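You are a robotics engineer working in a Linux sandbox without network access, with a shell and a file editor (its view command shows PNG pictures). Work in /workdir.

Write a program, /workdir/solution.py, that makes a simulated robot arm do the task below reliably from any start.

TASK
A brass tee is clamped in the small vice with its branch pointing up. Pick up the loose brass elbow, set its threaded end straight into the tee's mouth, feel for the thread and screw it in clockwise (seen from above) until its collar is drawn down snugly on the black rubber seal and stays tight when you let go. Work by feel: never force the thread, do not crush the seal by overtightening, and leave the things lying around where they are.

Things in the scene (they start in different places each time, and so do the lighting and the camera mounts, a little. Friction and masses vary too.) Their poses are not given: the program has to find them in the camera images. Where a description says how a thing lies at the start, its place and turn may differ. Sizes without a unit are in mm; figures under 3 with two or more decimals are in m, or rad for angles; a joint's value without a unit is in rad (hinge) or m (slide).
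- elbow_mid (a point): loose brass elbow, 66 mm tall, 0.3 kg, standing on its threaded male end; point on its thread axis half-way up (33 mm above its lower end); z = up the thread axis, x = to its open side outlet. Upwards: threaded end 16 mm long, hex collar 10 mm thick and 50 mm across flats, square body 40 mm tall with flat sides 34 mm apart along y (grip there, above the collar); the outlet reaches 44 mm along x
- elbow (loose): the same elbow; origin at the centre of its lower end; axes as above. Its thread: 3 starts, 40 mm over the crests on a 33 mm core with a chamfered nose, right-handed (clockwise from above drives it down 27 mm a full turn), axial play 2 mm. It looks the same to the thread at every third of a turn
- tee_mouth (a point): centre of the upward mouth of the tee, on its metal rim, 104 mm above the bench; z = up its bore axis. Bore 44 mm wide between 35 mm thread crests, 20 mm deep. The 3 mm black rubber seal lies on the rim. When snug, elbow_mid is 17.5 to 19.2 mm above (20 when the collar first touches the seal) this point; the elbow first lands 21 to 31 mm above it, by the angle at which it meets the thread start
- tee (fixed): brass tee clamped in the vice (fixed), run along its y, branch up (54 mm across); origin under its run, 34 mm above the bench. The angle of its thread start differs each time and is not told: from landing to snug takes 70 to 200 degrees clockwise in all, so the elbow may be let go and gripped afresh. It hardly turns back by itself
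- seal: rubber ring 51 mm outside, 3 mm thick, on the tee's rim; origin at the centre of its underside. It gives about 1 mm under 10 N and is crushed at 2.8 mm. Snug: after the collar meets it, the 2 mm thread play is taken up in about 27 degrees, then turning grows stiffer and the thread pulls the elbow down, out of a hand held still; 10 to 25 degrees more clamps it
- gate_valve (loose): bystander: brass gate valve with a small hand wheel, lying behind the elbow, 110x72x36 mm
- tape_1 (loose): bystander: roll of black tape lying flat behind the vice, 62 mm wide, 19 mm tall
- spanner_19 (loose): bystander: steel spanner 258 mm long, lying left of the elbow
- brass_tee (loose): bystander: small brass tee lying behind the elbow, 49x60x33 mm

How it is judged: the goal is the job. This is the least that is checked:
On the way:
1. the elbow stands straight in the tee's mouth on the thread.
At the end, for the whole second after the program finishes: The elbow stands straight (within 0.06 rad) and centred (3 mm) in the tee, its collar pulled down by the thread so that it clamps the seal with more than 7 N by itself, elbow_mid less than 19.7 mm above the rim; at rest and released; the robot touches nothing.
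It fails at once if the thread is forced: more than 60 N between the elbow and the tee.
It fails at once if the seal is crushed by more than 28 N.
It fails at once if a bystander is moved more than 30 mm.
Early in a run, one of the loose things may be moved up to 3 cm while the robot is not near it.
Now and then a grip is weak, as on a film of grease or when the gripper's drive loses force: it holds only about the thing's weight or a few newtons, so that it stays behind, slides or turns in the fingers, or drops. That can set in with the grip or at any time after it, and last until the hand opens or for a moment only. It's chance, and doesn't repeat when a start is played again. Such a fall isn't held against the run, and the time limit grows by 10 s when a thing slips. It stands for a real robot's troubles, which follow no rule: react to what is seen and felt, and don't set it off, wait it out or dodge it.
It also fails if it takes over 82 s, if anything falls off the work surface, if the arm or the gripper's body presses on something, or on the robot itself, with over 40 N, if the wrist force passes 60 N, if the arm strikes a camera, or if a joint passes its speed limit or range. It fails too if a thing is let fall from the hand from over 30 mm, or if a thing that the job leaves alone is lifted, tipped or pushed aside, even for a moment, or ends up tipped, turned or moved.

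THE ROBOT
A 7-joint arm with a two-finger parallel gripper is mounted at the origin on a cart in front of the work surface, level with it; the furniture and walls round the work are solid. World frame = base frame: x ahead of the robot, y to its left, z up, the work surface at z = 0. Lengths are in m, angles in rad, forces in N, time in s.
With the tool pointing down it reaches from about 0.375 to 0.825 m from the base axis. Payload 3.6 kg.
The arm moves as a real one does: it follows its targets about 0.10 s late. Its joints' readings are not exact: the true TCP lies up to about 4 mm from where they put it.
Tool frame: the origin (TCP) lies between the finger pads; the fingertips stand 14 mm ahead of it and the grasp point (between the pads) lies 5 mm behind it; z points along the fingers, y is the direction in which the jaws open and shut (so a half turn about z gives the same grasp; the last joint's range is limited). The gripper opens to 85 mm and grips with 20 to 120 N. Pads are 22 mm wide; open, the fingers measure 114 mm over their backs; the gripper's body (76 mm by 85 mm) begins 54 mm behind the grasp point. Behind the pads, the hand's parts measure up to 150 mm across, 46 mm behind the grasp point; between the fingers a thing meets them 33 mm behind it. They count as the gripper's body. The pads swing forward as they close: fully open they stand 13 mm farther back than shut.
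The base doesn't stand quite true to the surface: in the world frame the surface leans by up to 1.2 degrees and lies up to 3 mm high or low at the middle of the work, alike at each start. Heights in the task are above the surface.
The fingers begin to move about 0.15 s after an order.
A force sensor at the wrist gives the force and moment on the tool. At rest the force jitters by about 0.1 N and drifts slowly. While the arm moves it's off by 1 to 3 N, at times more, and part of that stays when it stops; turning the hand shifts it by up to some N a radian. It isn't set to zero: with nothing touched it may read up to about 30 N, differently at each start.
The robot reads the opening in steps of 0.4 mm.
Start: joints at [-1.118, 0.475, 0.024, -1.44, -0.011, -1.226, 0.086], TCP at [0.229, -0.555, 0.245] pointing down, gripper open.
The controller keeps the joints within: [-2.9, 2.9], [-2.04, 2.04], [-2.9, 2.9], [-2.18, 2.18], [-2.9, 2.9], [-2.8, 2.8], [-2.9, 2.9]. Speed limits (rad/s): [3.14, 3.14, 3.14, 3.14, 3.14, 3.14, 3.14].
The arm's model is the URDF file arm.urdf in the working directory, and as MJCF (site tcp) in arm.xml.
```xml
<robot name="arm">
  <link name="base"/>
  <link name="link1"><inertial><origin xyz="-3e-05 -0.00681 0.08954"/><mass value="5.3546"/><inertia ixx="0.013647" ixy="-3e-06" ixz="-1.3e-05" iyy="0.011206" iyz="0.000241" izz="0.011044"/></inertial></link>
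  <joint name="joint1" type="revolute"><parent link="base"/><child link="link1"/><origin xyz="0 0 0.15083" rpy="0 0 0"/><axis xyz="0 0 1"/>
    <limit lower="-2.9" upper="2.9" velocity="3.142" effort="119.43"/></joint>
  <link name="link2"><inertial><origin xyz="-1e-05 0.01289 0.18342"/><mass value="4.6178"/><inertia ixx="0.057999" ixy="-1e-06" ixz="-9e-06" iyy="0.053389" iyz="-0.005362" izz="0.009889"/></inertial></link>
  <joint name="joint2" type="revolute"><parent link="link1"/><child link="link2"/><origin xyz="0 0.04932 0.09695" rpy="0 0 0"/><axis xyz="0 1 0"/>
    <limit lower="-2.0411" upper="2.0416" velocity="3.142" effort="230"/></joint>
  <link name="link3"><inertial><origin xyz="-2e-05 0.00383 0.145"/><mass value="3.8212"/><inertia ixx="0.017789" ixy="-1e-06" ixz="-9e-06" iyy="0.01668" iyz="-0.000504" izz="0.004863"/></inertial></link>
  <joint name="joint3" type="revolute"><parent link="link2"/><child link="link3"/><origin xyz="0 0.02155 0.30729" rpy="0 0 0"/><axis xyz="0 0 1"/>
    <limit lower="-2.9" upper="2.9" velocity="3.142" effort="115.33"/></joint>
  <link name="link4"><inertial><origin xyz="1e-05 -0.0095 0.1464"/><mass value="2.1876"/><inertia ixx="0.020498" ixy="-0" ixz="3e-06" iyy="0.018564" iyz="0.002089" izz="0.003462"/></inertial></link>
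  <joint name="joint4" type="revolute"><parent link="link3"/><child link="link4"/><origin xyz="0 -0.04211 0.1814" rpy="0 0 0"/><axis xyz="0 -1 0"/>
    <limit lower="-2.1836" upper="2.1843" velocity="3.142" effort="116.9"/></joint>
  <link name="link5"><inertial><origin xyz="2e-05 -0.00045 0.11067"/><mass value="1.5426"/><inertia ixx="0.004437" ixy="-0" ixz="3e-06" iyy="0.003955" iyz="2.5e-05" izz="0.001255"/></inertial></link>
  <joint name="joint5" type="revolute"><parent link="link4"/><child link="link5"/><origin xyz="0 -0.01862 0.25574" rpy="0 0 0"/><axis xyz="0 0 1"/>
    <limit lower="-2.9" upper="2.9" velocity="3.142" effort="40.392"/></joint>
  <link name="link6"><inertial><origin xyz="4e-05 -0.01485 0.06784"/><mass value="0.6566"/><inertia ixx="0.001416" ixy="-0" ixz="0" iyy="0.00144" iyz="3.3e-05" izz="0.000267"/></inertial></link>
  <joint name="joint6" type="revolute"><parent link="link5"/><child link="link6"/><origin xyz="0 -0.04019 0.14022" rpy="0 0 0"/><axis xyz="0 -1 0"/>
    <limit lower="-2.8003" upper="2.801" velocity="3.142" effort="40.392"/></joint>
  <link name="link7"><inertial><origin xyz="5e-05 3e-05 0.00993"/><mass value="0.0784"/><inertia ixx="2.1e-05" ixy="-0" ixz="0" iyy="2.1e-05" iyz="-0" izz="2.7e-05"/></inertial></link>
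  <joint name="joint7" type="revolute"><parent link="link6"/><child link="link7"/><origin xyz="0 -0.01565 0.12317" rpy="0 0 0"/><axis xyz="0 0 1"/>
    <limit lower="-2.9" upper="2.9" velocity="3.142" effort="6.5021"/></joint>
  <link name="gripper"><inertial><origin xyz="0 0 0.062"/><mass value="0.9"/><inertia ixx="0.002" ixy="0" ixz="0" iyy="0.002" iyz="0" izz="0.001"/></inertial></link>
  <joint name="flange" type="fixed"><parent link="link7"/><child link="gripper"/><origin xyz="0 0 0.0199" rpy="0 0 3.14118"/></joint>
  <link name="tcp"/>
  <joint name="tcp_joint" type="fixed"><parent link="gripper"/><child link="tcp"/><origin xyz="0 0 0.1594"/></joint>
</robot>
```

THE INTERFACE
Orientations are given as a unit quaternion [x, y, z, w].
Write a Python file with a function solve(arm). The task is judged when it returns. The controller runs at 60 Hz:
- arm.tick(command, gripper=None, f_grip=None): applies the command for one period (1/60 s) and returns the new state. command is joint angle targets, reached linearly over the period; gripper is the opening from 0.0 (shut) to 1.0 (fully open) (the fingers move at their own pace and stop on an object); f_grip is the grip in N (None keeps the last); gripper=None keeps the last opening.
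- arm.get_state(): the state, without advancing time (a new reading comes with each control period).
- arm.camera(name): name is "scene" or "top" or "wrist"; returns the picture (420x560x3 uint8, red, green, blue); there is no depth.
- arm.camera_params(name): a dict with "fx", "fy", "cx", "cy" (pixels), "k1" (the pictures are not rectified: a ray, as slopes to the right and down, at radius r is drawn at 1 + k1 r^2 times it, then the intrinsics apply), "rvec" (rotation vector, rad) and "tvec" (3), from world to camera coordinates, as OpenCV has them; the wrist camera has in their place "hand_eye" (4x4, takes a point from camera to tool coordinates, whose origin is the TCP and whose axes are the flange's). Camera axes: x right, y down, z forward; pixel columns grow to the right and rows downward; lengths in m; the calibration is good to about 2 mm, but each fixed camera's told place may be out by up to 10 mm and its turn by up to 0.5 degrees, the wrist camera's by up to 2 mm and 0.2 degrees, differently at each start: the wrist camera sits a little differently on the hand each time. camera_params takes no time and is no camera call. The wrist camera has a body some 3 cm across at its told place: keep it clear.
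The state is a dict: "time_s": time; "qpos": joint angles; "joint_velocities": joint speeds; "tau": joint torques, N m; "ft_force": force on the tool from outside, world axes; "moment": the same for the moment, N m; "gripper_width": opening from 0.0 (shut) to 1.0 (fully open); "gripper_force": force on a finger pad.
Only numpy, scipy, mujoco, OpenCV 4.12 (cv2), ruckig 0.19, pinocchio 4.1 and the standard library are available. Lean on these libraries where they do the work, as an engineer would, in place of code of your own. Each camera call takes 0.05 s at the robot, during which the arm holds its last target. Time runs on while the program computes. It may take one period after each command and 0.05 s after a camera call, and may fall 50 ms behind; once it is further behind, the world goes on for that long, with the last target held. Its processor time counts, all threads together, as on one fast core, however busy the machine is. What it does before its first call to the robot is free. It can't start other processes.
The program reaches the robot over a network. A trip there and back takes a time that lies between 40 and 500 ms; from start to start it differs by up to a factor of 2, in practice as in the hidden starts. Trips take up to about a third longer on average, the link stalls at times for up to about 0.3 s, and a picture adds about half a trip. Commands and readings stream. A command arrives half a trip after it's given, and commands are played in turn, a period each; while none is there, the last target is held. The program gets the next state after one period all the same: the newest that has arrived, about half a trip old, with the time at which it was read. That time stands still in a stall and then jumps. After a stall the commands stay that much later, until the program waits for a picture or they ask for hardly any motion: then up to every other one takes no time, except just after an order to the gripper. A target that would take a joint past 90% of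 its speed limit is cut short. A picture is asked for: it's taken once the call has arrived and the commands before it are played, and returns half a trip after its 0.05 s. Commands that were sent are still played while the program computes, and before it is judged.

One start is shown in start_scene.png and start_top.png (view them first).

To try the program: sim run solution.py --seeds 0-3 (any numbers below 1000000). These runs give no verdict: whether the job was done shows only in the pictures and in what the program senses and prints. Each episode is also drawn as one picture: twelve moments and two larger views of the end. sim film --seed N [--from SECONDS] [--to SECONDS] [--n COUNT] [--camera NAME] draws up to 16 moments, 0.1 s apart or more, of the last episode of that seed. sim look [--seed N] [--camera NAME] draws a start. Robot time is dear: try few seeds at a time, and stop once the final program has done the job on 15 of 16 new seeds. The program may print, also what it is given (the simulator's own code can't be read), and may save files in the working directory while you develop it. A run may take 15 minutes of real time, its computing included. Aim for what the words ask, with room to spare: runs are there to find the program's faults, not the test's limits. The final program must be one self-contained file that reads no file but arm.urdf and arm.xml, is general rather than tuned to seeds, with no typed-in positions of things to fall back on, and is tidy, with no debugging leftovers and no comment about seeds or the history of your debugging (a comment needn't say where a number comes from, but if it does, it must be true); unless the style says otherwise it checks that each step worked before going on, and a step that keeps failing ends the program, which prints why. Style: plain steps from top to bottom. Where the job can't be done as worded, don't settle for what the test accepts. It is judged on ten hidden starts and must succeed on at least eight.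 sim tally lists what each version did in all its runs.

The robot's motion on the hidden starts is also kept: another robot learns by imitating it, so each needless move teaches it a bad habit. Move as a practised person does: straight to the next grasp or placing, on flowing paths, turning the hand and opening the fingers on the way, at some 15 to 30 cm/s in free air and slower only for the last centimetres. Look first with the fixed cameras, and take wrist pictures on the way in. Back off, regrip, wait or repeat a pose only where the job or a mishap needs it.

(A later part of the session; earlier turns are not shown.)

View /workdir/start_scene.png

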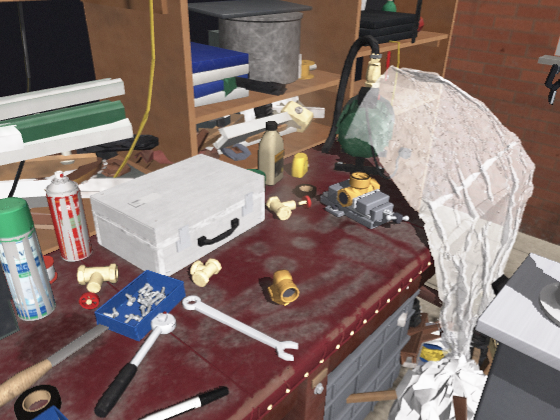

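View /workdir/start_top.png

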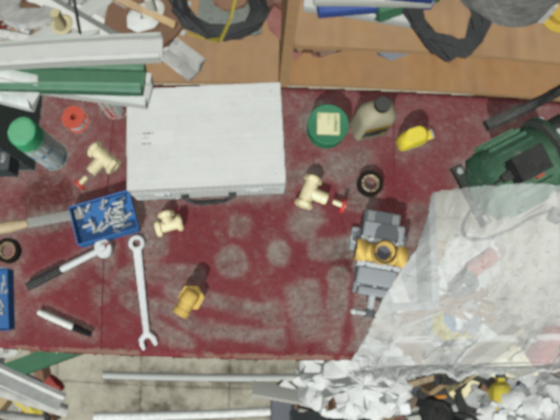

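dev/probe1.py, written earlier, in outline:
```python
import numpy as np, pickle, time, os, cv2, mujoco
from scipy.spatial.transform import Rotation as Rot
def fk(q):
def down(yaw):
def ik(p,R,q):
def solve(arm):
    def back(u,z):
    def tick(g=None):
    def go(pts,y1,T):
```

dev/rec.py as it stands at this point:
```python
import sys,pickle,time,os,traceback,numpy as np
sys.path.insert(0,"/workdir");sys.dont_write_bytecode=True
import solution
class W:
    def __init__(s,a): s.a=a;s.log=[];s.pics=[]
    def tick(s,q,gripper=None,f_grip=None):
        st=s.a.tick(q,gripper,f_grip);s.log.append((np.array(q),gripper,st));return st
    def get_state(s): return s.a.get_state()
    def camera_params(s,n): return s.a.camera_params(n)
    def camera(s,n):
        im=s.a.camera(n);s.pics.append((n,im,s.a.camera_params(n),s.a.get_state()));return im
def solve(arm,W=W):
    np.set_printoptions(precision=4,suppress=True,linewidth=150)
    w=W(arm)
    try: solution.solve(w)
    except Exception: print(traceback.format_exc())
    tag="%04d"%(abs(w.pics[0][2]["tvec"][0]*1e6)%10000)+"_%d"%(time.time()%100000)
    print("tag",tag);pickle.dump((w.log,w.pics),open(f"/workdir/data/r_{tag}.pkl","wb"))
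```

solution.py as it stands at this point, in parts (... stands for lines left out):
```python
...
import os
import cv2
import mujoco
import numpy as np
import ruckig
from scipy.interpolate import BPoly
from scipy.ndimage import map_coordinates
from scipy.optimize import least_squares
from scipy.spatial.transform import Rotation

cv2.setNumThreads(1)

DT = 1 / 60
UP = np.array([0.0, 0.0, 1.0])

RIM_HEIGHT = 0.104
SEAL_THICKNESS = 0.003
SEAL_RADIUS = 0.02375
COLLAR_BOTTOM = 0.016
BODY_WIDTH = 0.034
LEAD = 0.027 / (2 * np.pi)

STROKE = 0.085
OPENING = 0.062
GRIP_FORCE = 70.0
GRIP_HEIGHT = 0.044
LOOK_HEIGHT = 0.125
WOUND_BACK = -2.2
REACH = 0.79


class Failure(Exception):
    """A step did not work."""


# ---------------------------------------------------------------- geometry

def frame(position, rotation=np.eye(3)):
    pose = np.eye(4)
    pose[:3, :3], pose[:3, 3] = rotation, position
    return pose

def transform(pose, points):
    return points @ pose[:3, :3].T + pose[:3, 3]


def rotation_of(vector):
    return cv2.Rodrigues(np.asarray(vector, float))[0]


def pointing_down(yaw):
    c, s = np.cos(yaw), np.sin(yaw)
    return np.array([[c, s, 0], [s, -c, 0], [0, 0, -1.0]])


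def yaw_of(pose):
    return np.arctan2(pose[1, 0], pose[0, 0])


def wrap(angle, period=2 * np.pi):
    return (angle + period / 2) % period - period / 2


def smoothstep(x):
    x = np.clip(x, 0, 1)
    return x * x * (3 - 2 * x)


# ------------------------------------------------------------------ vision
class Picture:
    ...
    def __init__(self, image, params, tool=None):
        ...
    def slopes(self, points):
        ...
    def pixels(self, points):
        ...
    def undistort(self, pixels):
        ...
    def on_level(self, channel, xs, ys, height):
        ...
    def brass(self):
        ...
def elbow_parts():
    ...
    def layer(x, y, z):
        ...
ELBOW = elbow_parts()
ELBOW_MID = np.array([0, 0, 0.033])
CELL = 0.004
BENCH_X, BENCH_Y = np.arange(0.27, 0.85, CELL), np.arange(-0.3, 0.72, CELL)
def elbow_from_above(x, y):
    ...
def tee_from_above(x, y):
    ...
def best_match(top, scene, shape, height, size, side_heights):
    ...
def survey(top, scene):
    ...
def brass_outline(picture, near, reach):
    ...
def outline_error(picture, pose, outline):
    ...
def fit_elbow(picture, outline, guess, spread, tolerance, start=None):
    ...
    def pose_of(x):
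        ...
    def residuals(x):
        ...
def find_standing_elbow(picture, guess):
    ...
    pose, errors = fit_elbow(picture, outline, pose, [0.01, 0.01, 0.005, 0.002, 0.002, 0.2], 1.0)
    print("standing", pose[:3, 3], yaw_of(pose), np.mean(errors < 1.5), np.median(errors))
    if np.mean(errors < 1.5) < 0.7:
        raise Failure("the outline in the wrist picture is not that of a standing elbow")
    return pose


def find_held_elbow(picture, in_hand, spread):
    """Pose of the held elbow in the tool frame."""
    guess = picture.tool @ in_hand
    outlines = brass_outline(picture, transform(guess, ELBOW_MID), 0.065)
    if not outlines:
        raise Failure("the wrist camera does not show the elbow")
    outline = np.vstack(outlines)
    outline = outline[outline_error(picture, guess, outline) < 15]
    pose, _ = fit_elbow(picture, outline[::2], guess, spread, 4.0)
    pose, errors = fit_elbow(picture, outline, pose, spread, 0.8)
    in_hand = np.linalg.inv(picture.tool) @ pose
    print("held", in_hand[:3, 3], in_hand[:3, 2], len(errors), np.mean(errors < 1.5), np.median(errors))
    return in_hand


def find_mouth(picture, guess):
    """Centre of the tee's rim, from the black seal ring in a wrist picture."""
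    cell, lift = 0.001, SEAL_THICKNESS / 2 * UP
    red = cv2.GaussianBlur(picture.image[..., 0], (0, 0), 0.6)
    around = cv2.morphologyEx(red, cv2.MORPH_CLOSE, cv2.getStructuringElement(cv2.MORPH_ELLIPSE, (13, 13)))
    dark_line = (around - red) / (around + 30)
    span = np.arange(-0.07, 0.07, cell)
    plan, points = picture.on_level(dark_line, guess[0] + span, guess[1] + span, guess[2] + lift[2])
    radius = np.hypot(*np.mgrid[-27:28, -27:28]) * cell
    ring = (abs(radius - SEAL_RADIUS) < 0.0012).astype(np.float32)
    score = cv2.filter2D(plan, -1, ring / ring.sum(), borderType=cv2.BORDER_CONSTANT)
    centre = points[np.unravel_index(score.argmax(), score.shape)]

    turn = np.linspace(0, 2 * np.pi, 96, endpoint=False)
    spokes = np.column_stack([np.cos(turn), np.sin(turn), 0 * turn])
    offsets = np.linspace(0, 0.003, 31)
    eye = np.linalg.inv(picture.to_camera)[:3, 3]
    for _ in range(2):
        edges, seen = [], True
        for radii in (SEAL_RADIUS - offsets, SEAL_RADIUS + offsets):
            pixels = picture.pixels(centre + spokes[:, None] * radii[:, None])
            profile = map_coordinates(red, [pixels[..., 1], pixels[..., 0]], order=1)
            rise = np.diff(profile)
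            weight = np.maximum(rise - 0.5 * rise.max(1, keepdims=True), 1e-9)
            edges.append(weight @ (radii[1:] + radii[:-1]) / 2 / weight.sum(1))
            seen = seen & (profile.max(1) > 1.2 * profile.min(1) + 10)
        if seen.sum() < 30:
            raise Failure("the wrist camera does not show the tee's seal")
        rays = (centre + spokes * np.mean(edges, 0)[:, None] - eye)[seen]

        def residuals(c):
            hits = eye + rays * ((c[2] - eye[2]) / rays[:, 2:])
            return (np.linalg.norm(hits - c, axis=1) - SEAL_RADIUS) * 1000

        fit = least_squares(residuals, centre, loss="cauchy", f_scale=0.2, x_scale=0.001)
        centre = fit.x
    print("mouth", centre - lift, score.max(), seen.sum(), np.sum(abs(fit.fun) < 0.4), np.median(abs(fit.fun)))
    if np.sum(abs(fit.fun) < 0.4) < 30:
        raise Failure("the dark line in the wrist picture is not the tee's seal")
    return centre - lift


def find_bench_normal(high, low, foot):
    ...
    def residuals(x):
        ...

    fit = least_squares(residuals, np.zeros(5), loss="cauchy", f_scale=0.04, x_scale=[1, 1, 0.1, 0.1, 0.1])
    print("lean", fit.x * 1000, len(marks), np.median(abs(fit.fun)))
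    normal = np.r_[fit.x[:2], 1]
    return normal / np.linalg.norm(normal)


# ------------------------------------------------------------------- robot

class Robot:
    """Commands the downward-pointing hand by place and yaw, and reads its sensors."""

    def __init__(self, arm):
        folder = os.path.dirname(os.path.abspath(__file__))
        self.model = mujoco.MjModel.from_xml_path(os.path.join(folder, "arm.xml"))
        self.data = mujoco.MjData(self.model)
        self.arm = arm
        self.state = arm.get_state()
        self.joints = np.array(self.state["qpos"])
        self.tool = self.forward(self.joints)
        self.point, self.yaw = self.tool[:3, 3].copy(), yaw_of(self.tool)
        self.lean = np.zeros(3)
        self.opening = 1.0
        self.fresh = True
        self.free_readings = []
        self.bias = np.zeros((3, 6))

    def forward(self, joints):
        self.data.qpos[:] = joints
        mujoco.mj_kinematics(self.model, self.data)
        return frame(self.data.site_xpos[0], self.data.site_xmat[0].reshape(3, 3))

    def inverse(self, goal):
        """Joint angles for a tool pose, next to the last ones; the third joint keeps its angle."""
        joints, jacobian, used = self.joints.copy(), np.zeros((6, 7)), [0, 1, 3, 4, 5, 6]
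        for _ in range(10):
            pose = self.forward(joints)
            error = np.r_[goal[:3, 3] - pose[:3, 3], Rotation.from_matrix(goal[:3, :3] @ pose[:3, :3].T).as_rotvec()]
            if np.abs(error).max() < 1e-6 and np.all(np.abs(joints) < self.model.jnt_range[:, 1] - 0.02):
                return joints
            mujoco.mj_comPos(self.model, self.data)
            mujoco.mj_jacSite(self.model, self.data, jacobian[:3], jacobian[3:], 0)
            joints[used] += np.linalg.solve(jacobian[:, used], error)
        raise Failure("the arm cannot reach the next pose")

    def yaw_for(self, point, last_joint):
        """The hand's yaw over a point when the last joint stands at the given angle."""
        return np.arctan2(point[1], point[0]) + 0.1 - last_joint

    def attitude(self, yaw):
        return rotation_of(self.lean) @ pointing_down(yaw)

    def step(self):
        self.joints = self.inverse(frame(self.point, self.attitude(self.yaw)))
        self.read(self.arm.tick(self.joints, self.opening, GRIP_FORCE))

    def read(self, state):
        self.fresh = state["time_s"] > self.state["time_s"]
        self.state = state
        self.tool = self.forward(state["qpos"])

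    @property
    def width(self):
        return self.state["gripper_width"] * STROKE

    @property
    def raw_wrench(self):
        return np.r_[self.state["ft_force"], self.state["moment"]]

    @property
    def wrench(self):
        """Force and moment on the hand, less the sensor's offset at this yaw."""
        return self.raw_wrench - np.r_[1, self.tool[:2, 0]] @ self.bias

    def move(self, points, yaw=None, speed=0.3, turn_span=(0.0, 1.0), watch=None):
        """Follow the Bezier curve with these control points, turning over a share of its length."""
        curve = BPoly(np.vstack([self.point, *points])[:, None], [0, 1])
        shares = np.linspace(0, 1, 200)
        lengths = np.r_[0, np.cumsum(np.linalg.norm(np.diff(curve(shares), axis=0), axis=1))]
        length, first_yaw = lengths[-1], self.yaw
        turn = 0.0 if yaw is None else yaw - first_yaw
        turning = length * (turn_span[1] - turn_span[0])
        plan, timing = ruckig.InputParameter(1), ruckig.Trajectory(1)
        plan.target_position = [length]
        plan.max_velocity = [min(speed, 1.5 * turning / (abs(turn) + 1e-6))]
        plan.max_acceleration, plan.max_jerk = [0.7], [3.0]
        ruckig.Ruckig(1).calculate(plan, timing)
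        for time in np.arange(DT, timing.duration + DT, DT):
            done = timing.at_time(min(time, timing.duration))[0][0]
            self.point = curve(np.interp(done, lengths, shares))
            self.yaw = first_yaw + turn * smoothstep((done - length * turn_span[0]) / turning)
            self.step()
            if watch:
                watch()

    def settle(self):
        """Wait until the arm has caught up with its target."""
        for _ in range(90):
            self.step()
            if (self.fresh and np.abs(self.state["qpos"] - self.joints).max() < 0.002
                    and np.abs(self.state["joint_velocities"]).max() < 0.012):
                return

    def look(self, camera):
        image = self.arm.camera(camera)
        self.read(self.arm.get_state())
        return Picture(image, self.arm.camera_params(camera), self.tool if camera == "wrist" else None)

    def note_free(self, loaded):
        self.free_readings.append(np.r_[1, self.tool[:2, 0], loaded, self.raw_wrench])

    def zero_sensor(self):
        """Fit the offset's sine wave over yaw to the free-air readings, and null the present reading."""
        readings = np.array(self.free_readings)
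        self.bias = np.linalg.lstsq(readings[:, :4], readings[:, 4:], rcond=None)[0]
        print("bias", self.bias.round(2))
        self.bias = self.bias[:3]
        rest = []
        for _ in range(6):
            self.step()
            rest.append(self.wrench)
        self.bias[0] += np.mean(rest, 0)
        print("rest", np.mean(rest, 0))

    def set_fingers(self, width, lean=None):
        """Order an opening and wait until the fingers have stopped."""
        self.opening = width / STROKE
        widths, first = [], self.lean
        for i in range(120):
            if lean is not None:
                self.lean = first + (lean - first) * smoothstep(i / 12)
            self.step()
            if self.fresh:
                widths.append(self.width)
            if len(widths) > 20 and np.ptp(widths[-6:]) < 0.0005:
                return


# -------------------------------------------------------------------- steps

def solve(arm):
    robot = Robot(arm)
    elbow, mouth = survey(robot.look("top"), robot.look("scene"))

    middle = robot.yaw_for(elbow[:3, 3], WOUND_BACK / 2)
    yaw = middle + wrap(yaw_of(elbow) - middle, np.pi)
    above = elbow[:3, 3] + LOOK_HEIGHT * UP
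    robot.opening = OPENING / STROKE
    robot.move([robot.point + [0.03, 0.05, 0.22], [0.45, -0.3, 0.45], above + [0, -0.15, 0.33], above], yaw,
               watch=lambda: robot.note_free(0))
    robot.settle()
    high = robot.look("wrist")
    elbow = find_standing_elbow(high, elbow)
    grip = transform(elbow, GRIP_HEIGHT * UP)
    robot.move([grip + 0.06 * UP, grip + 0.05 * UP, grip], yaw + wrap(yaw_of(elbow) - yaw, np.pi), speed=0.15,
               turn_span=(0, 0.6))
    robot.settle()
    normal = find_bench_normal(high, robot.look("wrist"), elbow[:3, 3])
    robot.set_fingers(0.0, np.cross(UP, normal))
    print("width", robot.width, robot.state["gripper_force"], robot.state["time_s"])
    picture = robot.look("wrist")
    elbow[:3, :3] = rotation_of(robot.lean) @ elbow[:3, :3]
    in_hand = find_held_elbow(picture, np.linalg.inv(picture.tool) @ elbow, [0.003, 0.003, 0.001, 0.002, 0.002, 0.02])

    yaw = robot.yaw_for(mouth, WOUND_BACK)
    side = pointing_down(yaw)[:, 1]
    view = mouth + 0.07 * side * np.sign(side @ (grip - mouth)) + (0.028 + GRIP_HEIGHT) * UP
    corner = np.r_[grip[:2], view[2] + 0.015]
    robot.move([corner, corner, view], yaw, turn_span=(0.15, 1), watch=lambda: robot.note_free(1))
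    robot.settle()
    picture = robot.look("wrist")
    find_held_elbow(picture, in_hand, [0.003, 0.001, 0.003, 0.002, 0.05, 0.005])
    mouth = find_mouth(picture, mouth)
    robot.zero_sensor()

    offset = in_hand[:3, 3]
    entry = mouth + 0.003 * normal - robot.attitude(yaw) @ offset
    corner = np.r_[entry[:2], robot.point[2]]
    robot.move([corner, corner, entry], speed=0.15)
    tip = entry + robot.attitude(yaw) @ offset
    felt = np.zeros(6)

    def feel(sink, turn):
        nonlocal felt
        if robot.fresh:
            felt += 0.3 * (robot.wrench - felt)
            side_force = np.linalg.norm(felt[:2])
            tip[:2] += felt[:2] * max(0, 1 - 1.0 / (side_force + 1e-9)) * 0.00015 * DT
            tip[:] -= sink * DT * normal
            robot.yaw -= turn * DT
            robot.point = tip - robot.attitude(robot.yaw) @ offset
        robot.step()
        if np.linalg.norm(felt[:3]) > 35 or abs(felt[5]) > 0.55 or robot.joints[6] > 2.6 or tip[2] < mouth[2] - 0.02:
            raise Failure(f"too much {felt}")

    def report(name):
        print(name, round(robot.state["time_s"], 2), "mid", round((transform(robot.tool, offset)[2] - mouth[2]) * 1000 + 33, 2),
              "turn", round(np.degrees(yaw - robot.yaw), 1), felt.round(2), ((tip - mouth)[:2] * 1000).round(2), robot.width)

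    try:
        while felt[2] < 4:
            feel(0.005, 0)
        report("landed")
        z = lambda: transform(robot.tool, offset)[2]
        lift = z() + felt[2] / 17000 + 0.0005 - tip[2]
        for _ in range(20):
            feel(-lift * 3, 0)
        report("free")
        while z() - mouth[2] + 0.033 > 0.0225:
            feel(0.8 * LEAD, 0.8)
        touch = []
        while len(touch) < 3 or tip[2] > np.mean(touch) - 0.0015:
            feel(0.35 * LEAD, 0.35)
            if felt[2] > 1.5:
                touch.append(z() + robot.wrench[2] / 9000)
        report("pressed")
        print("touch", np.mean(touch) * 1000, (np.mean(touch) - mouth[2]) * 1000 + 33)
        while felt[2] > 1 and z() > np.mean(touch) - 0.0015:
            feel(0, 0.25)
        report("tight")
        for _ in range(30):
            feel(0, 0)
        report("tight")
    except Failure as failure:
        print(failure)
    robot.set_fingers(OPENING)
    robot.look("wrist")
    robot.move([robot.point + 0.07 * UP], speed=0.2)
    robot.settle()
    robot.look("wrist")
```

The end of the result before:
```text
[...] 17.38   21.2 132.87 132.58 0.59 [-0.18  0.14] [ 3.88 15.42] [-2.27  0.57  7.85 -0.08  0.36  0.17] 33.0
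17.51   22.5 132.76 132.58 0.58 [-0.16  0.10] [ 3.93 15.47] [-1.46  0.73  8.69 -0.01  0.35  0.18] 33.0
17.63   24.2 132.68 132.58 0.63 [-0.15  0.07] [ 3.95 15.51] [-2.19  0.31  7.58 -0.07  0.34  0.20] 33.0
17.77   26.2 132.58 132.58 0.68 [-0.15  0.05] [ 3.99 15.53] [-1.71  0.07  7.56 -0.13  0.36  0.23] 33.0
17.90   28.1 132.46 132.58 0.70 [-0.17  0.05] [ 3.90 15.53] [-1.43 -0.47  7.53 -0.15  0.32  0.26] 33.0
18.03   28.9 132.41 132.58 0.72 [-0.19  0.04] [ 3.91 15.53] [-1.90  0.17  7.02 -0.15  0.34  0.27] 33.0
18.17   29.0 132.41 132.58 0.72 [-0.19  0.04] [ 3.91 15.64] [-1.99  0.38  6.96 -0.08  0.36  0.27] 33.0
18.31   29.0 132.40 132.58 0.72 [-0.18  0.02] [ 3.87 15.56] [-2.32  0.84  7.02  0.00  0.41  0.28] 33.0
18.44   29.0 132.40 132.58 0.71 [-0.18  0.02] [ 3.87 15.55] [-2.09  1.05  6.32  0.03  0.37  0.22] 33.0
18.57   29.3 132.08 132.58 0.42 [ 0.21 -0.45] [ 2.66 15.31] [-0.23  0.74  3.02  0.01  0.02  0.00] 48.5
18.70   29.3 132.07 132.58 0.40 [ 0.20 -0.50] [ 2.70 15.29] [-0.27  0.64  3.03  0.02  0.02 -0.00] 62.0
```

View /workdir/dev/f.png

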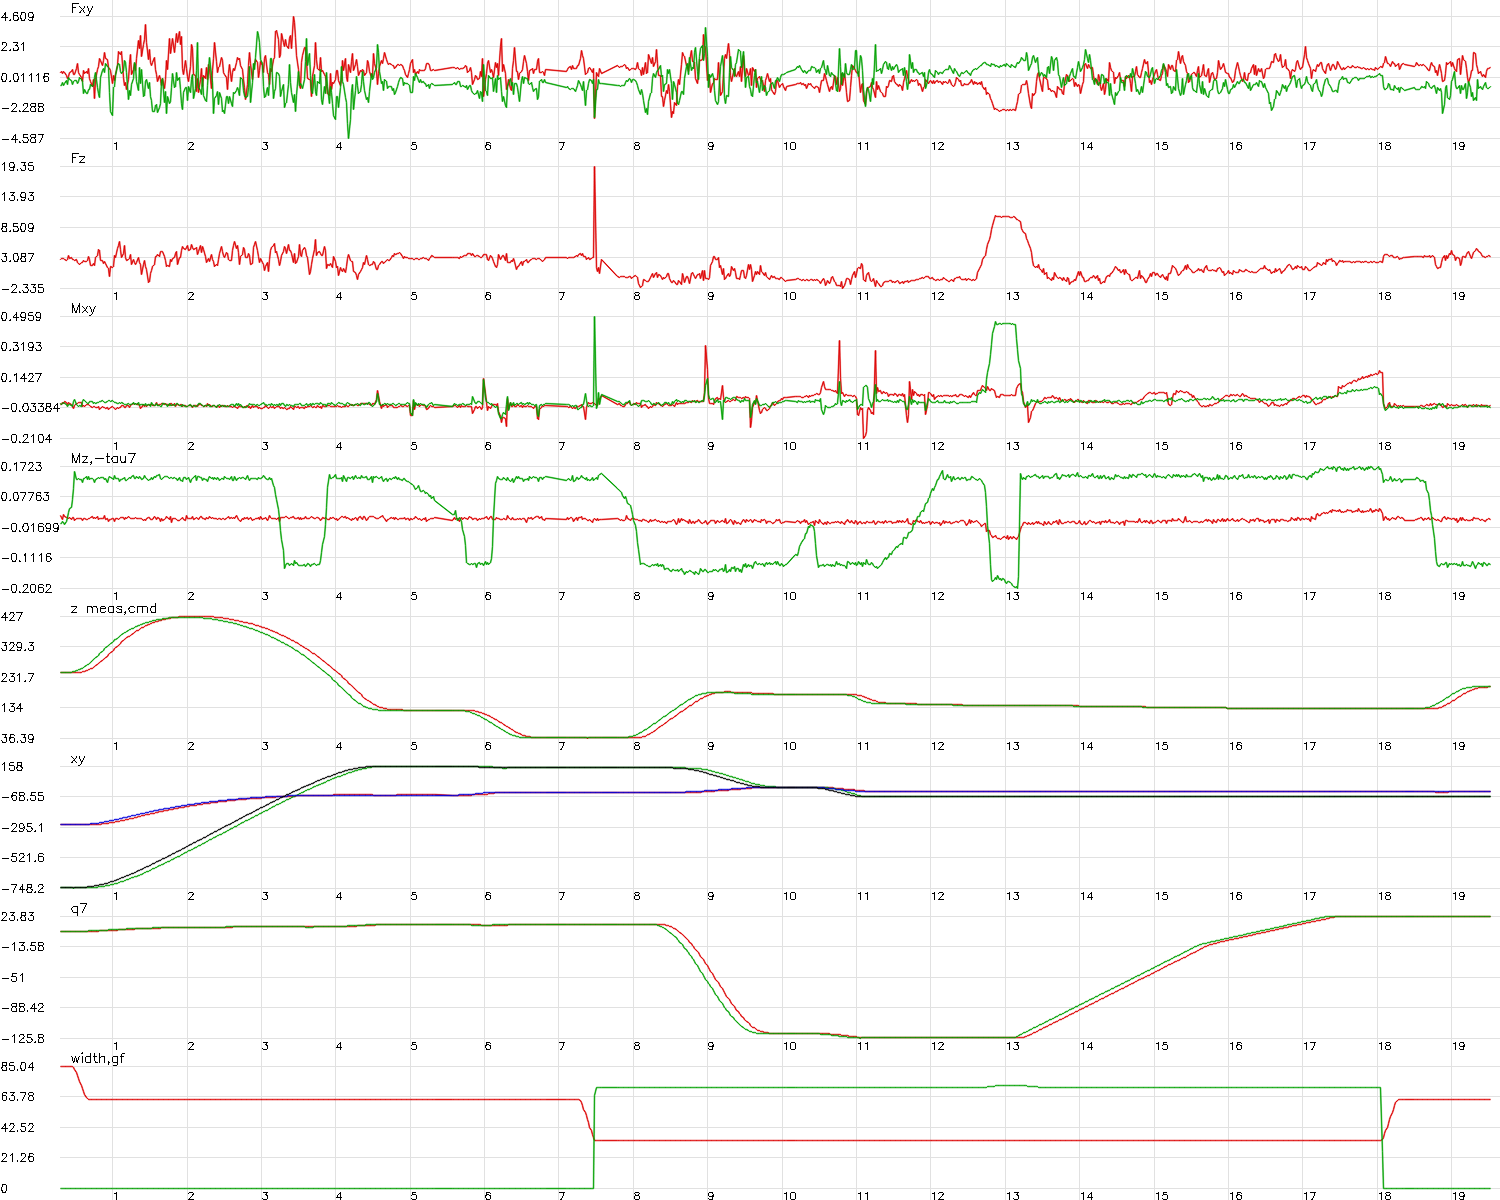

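```bash
cd /workdir; cp solution.py dev/v1.py; python - <<'E'
s=open("solution.py").read()
# constants
a=s.index("RIM_HEIGHT = ");b=s.index("# ---------------------------------------------------------------- geometry")
s=s[:a]+'''# The parts (m).
RIM_HEIGHT = 0.104
SEAL_THICKNESS = 0.003
SEAL_RADIUS = 0.02375           # middle of the ring, between its 44 and 51 mm edges
BODY_WIDTH = 0.034
LEAD = 0.027 / (2 * np.pi)      # descent per radian of turn
SEATED_DEPTH = 0.013            # of the elbow's lower end below the rim when the collar meets the seal

# The hand and its path.
STROKE = 0.085
OPENING = 0.062
GRIP_FORCE = 70.0
GRIP_HEIGHT = 0.044             # TCP above the elbow's lower end: the fingertips just clear the collar
LOOK_HEIGHT = 0.125             # TCP above the bench for the wrist picture of the elbow
CRUISE_HEIGHT = 0.46            # guides the first move over the clutter at the bench's end
REACH = 0.79
WOUND_BACK = -2.2               # last joint at landing, which leaves room for the whole screwing turn

# Screwing.
SEAL_TORQUE = 0.0135            # N m of seal friction per newton on the seal
THREAD_TORQUE = 0.007           # N m per newton that the thread pulls
SNUG_LOAD = 14.0                # N on the seal at which the turn is ended

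TRIES = 4


class Failure(Exception):
    """A step did not work."""


class Dropped(Failure):
    """The elbow is no longer between the fingers."""


'''+s[b:]
s=s.replace('''def smoothstep(x):''','''def beyond(value, slack):
    """The part of a value that exceeds a dead band."""
    return value * max(0.0, 1 - slack / (np.linalg.norm(value) + 1e-9))


def smoothstep(x):''')
a=s.index("def find_held_elbow");b=s.index("def find_mouth")
s=s[:a]+'''def held_outline(picture, in_hand):
    outlines = brass_outline(picture, transform(picture.tool @ in_hand, ELBOW_MID), 0.065)
    if not outlines:
        raise Dropped("the wrist camera does not show the elbow in the hand")
    return np.vstack(outlines)


def find_gripped_elbow(picture, elbow):
    """Pose in the tool frame of the elbow just gripped: the pads square and centre it but leave its pitch."""
    in_hand = np.linalg.inv(picture.tool) @ elbow
    squared = pointing_down(0 if in_hand[0, 0] > 0 else np.pi)
    in_hand = frame(in_hand[:3, 3] * (1, 0, 1), rotation_of([0, -in_hand[0, 2], 0]) @ squared)
    outline, pose = held_outline(picture, in_hand), picture.tool @ in_hand
    outline = outline[outline_error(picture, pose, outline) < 15]
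    for tolerance in (4.0, 0.8):
        pose, errors = fit_elbow(picture, outline, pose, [0.003, 0.003, 0.001, 0, 0, 0], tolerance)
    in_hand = np.linalg.inv(picture.tool) @ pose
    print("gripped", in_hand[:3, 3], in_hand[:3, 2], len(errors), np.mean(errors < 1.5), np.median(errors))
    if np.sum(errors < 1.5) < 60:
        raise Dropped("the elbow does not sit square between the fingers")
    return in_hand


def find_carried_elbow(picture, in_hand):
    """Pose of the carried elbow in the tool frame, and whether it has slid or swung between the pads."""
    outline, gripped = held_outline(picture, in_hand), picture.tool @ in_hand
    starts = [gripped @ frame(GRIP_HEIGHT * UP, rotation_of([0, pitch, 0])) @ frame(-(GRIP_HEIGHT + slide) * UP)
              for pitch in np.arange(-0.6, 0.61, 0.15) for slide in np.arange(0, 0.025, 0.006)]
    still = np.sum(np.abs(outline_error(picture, gripped, outline)) < 1)
    starts.sort(key=lambda start: np.minimum(np.abs(outline_error(picture, start, outline[::3])), 10).sum())
    spread = [0.005, 0, 0.005, 0, 0.1, 0]
    rough = [fit_elbow(picture, outline[::3], start, spread, 3.0) for start in starts[:3]]
    pose, errors = fit_elbow(picture, outline, max(rough, key=lambda fit: np.sum(fit[1] < 1.5))[0], spread, 0.8)
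    print("carried", (np.linalg.inv(gripped) @ pose)[:3, 2:].T, still, np.sum(errors < 1), len(errors))
    if np.sum(errors < 1) < 50:
        raise Dropped("the wrist camera does not show the elbow in the hand")
    if still > 0.8 * np.sum(errors < 1):
        return in_hand, False
    return np.linalg.inv(picture.tool) @ pose, True


'''+s[b:]
a=s.index("# ------------------------------------------------------------------- robot")
s=s[:a]+'''# ------------------------------------------------------------------- robot

class Robot:
    """Commands the hand by the place, yaw and lean of its working point, and reads its sensors.

    The working point is the TCP while the hand is empty and the elbow's lower end while it is held.
    """

    def __init__(self, arm):
        folder = os.path.dirname(os.path.abspath(__file__))
        self.model = mujoco.MjModel.from_xml_path(os.path.join(folder, "arm.xml"))
        self.data = mujoco.MjData(self.model)
        self.arm = arm
        self.state = arm.get_state()
        self.fresh = True
        self.joints = np.array(self.state["qpos"])
        self.tool = self.forward(self.joints)
        self.yaw = yaw_of(self.tool)
        self.work_with(np.eye(4))
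        self.opening = STROKE
        self.free_readings = []
        self.offset = np.zeros((3, 4))
        self.felt = np.zeros(4)

    def forward(self, joints):
        self.data.qpos[:] = joints
        mujoco.mj_kinematics(self.model, self.data)
        return frame(self.data.site_xpos[0], self.data.site_xmat[0].reshape(3, 3))

    def inverse(self, goal):
        """Joint angles for a tool pose, next to the last ones; the third joint keeps its angle."""
        joints, jacobian, used = self.joints.copy(), np.zeros((6, 7)), [0, 1, 3, 4, 5, 6]
        for _ in range(10):
            pose = self.forward(joints)
            error = np.r_[goal[:3, 3] - pose[:3, 3], vector_of(goal[:3, :3] @ pose[:3, :3].T)]
            if np.abs(error).max() < 1e-6 and np.all(np.abs(joints) < self.model.jnt_range[:, 1] - 0.02):
                return joints
            mujoco.mj_comPos(self.model, self.data)
            mujoco.mj_jacSite(self.model, self.data, jacobian[:3], jacobian[3:], 0)
            joints[used] += np.linalg.solve(jacobian[:, used], error)
        raise Failure("the arm cannot reach the next pose")

    def work_with(self, work):
        """Make a frame given in tool coordinates (z downward) the working point, without moving."""
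        self.work = work
        pose = self.forward(self.joints) @ work
        self.point = pose[:3, 3]
        self.lean = lean_of(-pose[:3, 2])
        self.yaw += wrap(yaw_of(rotation_of(-self.lean) @ pose[:3, :3]) - self.yaw)

    def hold(self, in_hand):
        """Work with the lower end of the elbow, given its pose in the tool frame."""
        self.work_with(in_hand @ frame(np.zeros(3), pointing_down(0 if in_hand[0, 0] > 0 else np.pi)))

    def step(self):
        goal = frame(self.point, rotation_of(self.lean) @ pointing_down(self.yaw)) @ np.linalg.inv(self.work)
        self.joints = self.inverse(goal)
        self.read(self.arm.tick(self.joints, self.opening / STROKE, GRIP_FORCE))

    def read(self, state):
        self.fresh = state["time_s"] > self.state["time_s"]
        self.state = state
        self.tool = self.forward(state["qpos"])
        if self.fresh:
            self.felt += 0.3 * (self.reading - np.r_[1, self.tool[:2, 0]] @ self.offset - self.felt)

    @property
    def reading(self):
        """Force on the hand and the moment that resists a clockwise turn, with the sensor's offset."""
        return np.r_[self.state["ft_force"], -self.tool[:3, 2] @ self.state["moment"]]

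    @property
    def measured_point(self):
        return transform(self.tool, self.work[:3, 3])

    @property
    def width(self):
        return self.state["gripper_width"] * STROKE

    def move(self, points, yaw=None, lean=None, speed=0.3, end_speed=0.0, turn_span=(0.0, 1.0), stop=None):
        """Follow the Bezier curve with these control points, turning the hand over a span of it.

        Brakes early and returns False if stop() comes true.
        """
        curve = BPoly(np.vstack([self.point, *points])[:, None], [0, 1])
        pace = np.linalg.norm(curve(np.linspace(0, 1, 30), 1), axis=1) + 1e-6
        first_yaw, first_lean = self.yaw, self.lean
        turn = 0.0 if yaw is None else yaw - first_yaw
        tilt = np.zeros(3) if lean is None else lean - first_lean
        span = turn_span[1] - turn_span[0]
        scale = max(pace.max(), 0.25 * max(abs(turn), 2 * np.linalg.norm(tilt)) / span * speed / 0.3)
        plan, output, generator = ruckig.InputParameter(1), ruckig.OutputParameter(1), ruckig.Ruckig(1, DT)
        plan.target_position, plan.target_velocity = [1.0], [end_speed / pace[-1]]
        plan.max_velocity, plan.max_acceleration, plan.max_jerk = [speed / scale], [0.7 / scale], [2.5 / scale]
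        result, stopped = ruckig.Result.Working, False
        while result == ruckig.Result.Working:
            result = generator.update(plan, output)
            output.pass_to_input(plan)
            done = min(output.new_position[0], 1.0)
            turned = smoothstep((done - turn_span[0]) / span)
            self.point, self.yaw, self.lean = curve(done), first_yaw + turn * turned, first_lean + tilt * turned
            self.step()
            self.free_readings.append(np.r_[1, self.tool[:2, 0], self.reading])
            if stop and not stopped and stop():
                stopped = True
                plan.control_interface, plan.target_velocity = ruckig.ControlInterface.Velocity, [0.0]
        return not stopped

    def comply(self, sink, turn):
        """One period of sinking (m/s) and turning clockwise (rad/s) while yielding to sideways force."""
        if self.fresh:
            axis = rotation_of(self.lean) @ UP
            self.point = self.point + DT * (0.0002 * np.r_[beyond(self.felt[:2], 1.0), 0] - sink * axis)
            self.yaw -= DT * turn
        self.step()

    def settle(self):
        """Wait until the arm has come to rest."""
        calm = 0
        for _ in range(90):
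            self.step()
            near = np.abs(self.state["qpos"] - self.joints).max() < 0.01
            calm = calm + self.fresh if near and np.abs(self.state["joint_velocities"]).max() < 0.015 else 0
            if calm == 4:
                return

    def look(self, camera):
        image = self.arm.camera(camera)
        self.read(self.arm.get_state())
        return Picture(image, self.arm.camera_params(camera), self.tool if camera == "wrist" else None)

    def zero_sensor(self):
        """Null the present reading; how it shifts with yaw is fitted to the readings in free air."""
        readings = np.array(self.free_readings)
        self.offset = np.linalg.lstsq(readings[:, :3], readings[:, 3:], rcond=None)[0]
        self.offset[:, 2] = 0
        self.offset[0] += np.mean(readings[-1:, 3:], 0) * 0
        rest = []
        for _ in range(5):
            self.step()
            rest.append(self.reading - np.r_[1, self.tool[:2, 0]] @ self.offset)
        self.offset[0] += np.mean(rest, 0)
        self.felt[:] = 0

    def set_fingers(self, opening):
        """Order an opening and wait until the fingers have stopped."""
        self.opening = opening
        widths = []
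        for _ in range(150):
            self.step()
            if self.fresh:
                widths.append(self.width)
            if len(widths) > 22 and np.ptp(widths[-5:]) < 0.0005:
                return


# -------------------------------------------------------------------- steps

def yaw_over(point, last_joint):
    """The hand's yaw over a point when the last joint stands at about the given angle."""
    return np.arctan2(point[1], point[0]) + 0.1 - last_joint


def grip_yaw(elbow):
    """Of the two ways to face the elbow's flats, the one that leaves the wrist less to turn."""
    middle = yaw_over(elbow[:3, 3], WOUND_BACK / 2)
    return middle + wrap(yaw_of(elbow) - middle, np.pi)


def fly_to_elbow(robot, elbow):
    """Swing over the bench's end to just above the elbow."""
    start, end = robot.point, elbow[:3, 3] + LOOK_HEIGHT * UP
    middle = (start + end)[:2] / np.linalg.norm((start + end)[:2]) * 0.58
    guides = [start[:2] + 0.1 * (middle - start[:2]), middle, end[:2] + 0.25 * (middle - end[:2])]
    robot.opening = OPENING
    robot.move([*(np.r_[guide, CRUISE_HEIGHT] for guide in guides), end], grip_yaw(elbow), np.zeros(3))


def grip_elbow(robot, elbow):
    """Look at the elbow from above, go down and grip it. Returns its pose in the hand and the bench's normal."""
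    robot.settle()
    high = robot.look("wrist")
    elbow = find_standing_elbow(high, elbow)
    grip = transform(elbow, GRIP_HEIGHT * UP)
    yaw = robot.yaw + wrap(yaw_of(elbow) - robot.yaw, np.pi)
    robot.move([grip + 0.06 * UP, grip + 0.04 * UP, grip], yaw, speed=0.15, turn_span=(0, 0.5))
    robot.set_fingers(0.0)
    if abs(robot.width - BODY_WIDTH) > 0.003:
        raise Dropped(f"the fingers closed to {robot.width * 1000:.0f} mm, not on the elbow's flats")
    low = robot.look("wrist")
    normal = find_bench_normal(high, low, elbow[:3, 3])
    elbow[:3, :3] = rotation_of(lean_of(normal)) @ elbow[:3, :3]
    return find_gripped_elbow(low, elbow), normal


def carry_to_tee(robot, in_hand, mouth, normal):
    """Lift the elbow to just beside the mouth, where the wrist camera sees both."""
    robot.hold(in_hand)
    yaw = yaw_over(mouth, WOUND_BACK)
    side = pointing_down(yaw)[:, 1]
    view = mouth + 0.07 * side * np.sign(side @ (robot.point - mouth)) + 0.028 * UP
    corner = np.r_[robot.point[:2], view[2] + 0.01]
    if not robot.move([corner - 0.02 * UP, corner + 0.25 * (view - corner), view], yaw, lean_of(normal),
                      turn_span=(0.15, 1), stop=lambda: robot.width < BODY_WIDTH - 0.005):
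        raise Dropped("the elbow slid out of the fingers")
    robot.settle()


def set_into_mouth(robot, in_hand, mouth, normal):
    """Lower the elbow until it lands on the thread. Returns the mouth's place and whether the elbow has slipped."""
    picture = robot.look("wrist")
    in_hand, slipped = find_carried_elbow(picture, in_hand)
    mouth = find_mouth(picture, mouth)
    robot.hold(in_hand)
    robot.zero_sensor()
    entry = mouth + SEAL_THICKNESS * normal
    corner = entry + 0.025 * normal
    robot.move([corner, corner, entry], lean=lean_of(normal), speed=0.18, end_speed=0.006, turn_span=(0, 0.6))
    while robot.felt[2] < 4:
        if robot.width < BODY_WIDTH - 0.005 or (mouth - robot.point)[2] > SEATED_DEPTH + 0.01:
            raise Dropped("the elbow did not land in the mouth")
        robot.comply(0.006, 0)
    depth = (mouth - robot.measured_point)[2]
    print("landed", robot.state["time_s"], 33 - depth * 1000, robot.felt)
    return mouth, slipped


def screw_down(robot, mouth):
    """Turn clockwise, riding lightly on the thread, until the seal is clamped. False if the grip gives way."""
    rate, first_yaw = 0.0, robot.yaw
    while True:
        push, torque = robot.felt[2:]
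        load = (torque + THREAD_TORQUE * push) / (SEAL_TORQUE + THREAD_TORQUE)
        if load > SNUG_LOAD and torque > SEAL_TORQUE * SNUG_LOAD:
            break
        if robot.width > BODY_WIDTH + 0.002 or robot.joints[6] > 2.6:
            return False
        if np.linalg.norm(robot.felt[:3]) > 30:
            raise Failure("the thread would have to be forced")
        rate += np.clip(np.interp(torque, [0.02, 0.06, 0.18], [0.7, 0.35, 0.2]) - rate, -3 * DT, 2 * DT)
        follow = np.interp(torque, [0.02, 0.05], [1.0, 0.3]) * (push < 6)
        robot.comply(follow * LEAD * rate - 0.00025 * beyond(push - 2.5, 2.0), rate)
    for _ in range(20):
        robot.comply(0, 0)
    print("snug", robot.state["time_s"], 33 - (mouth - robot.measured_point)[2] * 1000, np.degrees(first_yaw - robot.yaw), robot.felt)
    return True


def solve(arm):
    robot = Robot(arm)
    elbow, mouth = survey(robot.look("top"), robot.look("scene"))
    fly_to_elbow(robot, elbow)
    in_hand, normal = grip_elbow(robot, elbow)
    carry_to_tee(robot, in_hand, mouth, normal)
    mouth, slipped = set_into_mouth(robot, in_hand, mouth, normal)
    print(screw_down(robot, mouth))
    robot.set_fingers(OPENING)
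    robot.move([robot.point + 0.06 * normal], speed=0.2)
'''
s=s.replace("        self.offset[0] += np.mean(readings[-1:, 3:], 0) * 0\n","")
s=s.replace('''def pointing_down(yaw):''','''def vector_of(rotation):
    return Rotation.from_matrix(rotation).as_rotvec()


def lean_of(axis):
    """Rotation vector that tips the vertical onto a unit axis."""
    return np.cross(UP, axis) / np.sinc(np.arccos(np.clip(axis[2], -1, 1)) / np.pi)


def pointing_down(yaw):''')
open("solution.py","w").write(s)
E
cat > dev/ana.py <<'E'
# per-run seal analysis from recordings: touch height from the torque ramp, final depth by encoders
import sys,pickle,glob,os;sys.path[:0]=[".","dev"]
import numpy as np
from probe1 import fk
for f in sorted(glob.glob("data/r_*"),key=os.path.getmtime)[-int(sys.argv[1]):]:
    log,pics=pickle.load(open(f,"rb"))
    t=np.array([s["time_s"] for q,g,s in log]);P=[fk(s["qpos"]) for q,g,s in log]
    W=np.array([np.r_[s["ft_force"],-R[:,2]@s["moment"]] for (q,g,s),(p,R) in zip(log,P)])
    z=np.array([a[0][2] for a in P])*1e3;A=np.array([np.r_[1,a[1][:2,0]] for a in P]);w=np.array([s["gripper_width"]*85 for q,g,s in log])
    gf=np.array([s["gripper_force"] for q,g,s in log]);a=np.degrees([s["qpos"][6] for q,g,s in log])
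    free=(z>165)|(w>50);b=np.linalg.lstsq(A[free],W[free],rcond=None)[0];M=(W-A@b)[:,3]
    held=np.where((w<36)&(w>30))[0]
    if not len(held): print(f,"never held");continue
    e=held[-1]-3;Fz=W[:,2]-W[e+12:e+20,2].mean()+3 if len(W)>e+20 else W[:,2]*0
    Ms=np.convolve(M,np.ones(5)/5,"same");i0=e
    while Ms[i0]>0.02 and i0>0:i0-=1
    r=np.array([i for i in range(i0,e) if Ms[i]<0.085])
    if len(r)<5: print(f,"no ramp",M[e]);continue
    k,c=np.polyfit(M[r]*0+Ms[r],z[r],1);zt=z[i0]+0.13
    im=e-30+Ms[e-30:e].argmax()
    print(f[7:-4],"depth %.2f (ramp %.2f) Mmax %.3f Fz %.1f  Nm/mm %.3f  turn since touch %.0f  M/d %.3f gf min %.0f wrange %.1f"%(zt-z[e],c-z[e],Ms[im],Fz[im],-1/k,a[e]-a[i0],(Ms[im]+.007*Fz[im])/(zt-z[e]),gf[held[10]:e].min(),np.ptp(w[held[10]:e])))
E
sim run dev/rec.py --seeds 4-7; python dev/ana.py 4
```

```text
seed 4: ran (23.27 s, 0.47 s of it while the program computed)
  peaks (forces smoothed over 0.04 s; joint_speed as a share of its limit): {'wrist_N': 14.25, 'joint_speed': 0.63}
  printed:
    survey 0.854897 [0.45  0.348 0.04 ] 0.5235987755982988 0.7176664 [0.47  0.132 0.085]
    standing [ 0.4711  0.3366 -0.0065] 0.4948193667256691 1.0 0.20764505222860768
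    lean [ 3.3258  9.8747  1.7448 -0.2449  0.6268] 451 0.041842527858937384
    gripped [-0.0004 -0.0004  0.0427] [ 0.0093 -0.     -1.    ] 255 0.7647058823529411 0.42967913294855586
    carried [[ 0.0385  0.      0.9993]
     [-0.0016 -0.     -0.0022]] 82 190 443
    mouth [0.4763 0.1243 0.1016] 0.5478216 96 92 0.09789865159331827
    landed 14.4917 30.205354952301477 [ 0.0384 -0.2799  4.1597 -0.0223]
    snug 20.525 18.398735278458325 189.1536841910927 [ 0.3762  0.8809 -8.9108  0.3616]
    True
    tag 7213_17562
seed 5: ran (21.45 s, 0.4 s of it while the program computed)
  peaks (forces smoothed over 0.04 s; joint_speed as a share of its limit): {'wrist_N': 10.26, 'joint_speed': 0.25}
  printed:
    survey 0.8749036 [0.526 0.272 0.04 ] 5.497787143782138 0.68476003 [0.49  0.076 0.085]
    standing [ 0.4991  0.283  -0.0045] -0.8376530924868935 1.0 0.21929975901220045
    lean [ 7.7694 16.0567  1.2928 -0.3709  0.7437] 433 0.06562854339504931
    gripped [ 0.0004 -0.      0.0432] [ 0.0064  0.     -1.    ] 150 0.82 0.2445589914462622
    carried [[ 0.0119  0.      0.9999]
     [-0.0006 -0.     -0.0018]] 30 123 255
    mouth [0.4895 0.0773 0.1027] 0.6465517 96 94 0.10474267666410811
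    landed 14.8083 23.694501949399438 [-0.8598 -0.5641  4.0778 -0.0256]
    snug 18.675 19.060049259589526 88.7155672447137 [4.8925 1.5956 0.4999 0.3209]
    True
    tag 4063_17565
seed 6: ran (23.09 s, 0.48 s of it while the program computed)
  peaks (forces smoothed over 0.04 s; joint_speed as a share of its limit): {'wrist_N': 10.96, 'joint_speed': 0.27}
  printed:
    survey 0.8723666 [0.414 0.2   0.04 ] 2.8797932657906435 0.56863827 [0.646 0.036 0.085]
    standing [ 0.4358  0.1976 -0.0022] 2.737895141331589 1.0 0.1800490265161349
    lean [ 7.2226 14.2869  2.7062 -0.0587  0.8405] 446 0.062192733463140026
    gripped [0.0012 0.0002 0.0423] [-0.0019 -0.     -1.    ] 240 0.8791666666666667 0.28710935769573265
    carried [[-0.0036  0.      1.    ]
     [ 0.0001  0.     -0.0002]] 153 153 319
    mouth [0.6452 0.0414 0.1034] 0.6108419 96 94 0.10055453667966001
    landed 14.5833 30.051629913497884 [-0.2475 -0.2642  4.3706 -0.003 ]
    snug 20.35 20.260432853212688 157.95150610274456 [-4.4547 -2.2338  0.0211  0.3385]
    True
    tag 7802_17562
seed 7: ran (23.59 s, 0.71 s of it while the program computed)
  peaks (forces smoothed over 0.04 s; joint_speed as a share of its limit): {'wrist_N': 23.08, 'joint_speed': 0.54}
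  printed:
    survey 0.833847 [0.502 0.272 0.04 ] 0.7853981633974483 0.4447995 [ 0.49  -0.02   0.085]
    standing [ 0.4842  0.2621 -0.0031] 0.7780327622315453 1.0 0.23195049306345236
    lean [ 5.1522 18.2526  1.6658 -0.4323  1.0945] 436 0.08102423937506043
    gripped [-0.0001 -0.0009  0.0432] [ 0.0185 -0.     -0.9998] 227 0.920704845814978 0.24381656460854895
    carried [[-0.003  -0.      1.    ]
     [ 0.0001 -0.     -0.0003]] 164 167 349
    mouth [ 0.4845 -0.0219  0.1053] 0.6467152 96 90 0.12121960249772239
    landed 15.0917 28.3621934651308 [-0.265   0.0105  4.1002 -0.006 ]
    snug 20.8083 18.611256198057006 160.38409436562648 [  3.658    3.4121 -16.8713   0.4464]
    True
    tag 7078_17560
seed 4 drawn, picture: /workdir/pics/film_15_4.png
seed 5 drawn, picture: /workdir/pics/film_15_5.png
seed 6 drawn, picture: /workdir/pics/film_15_6.png
seed 7 drawn, picture: /workdir/pics/film_15_7.png
4 run
7078_17560 depth 1.53 (ramp 1.53) Mmax 0.455 Fz -17.8  Nm/mm 0.093  turn since touch 47  M/d 0.216 gf min 70 wrange 0.0
7802_17562 depth 2.05 (ramp 2.05) Mmax 0.341 Fz -0.3  Nm/mm 0.081  turn since touch 48  M/d 0.166 gf min 71 wrange 0.0
7213_17562 depth 2.39 (ramp 2.42) Mmax 0.370 Fz -8.5  Nm/mm 0.057  turn since touch 37  M/d 0.130 gf min 24 wrange 0.7
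4063_17565 depth 1.44 (ramp 1.46) Mmax 0.335 Fz 1.1  Nm/mm 0.137  turn since touch 43  M/d 0.238 gf min 17 wrange 0.7
```

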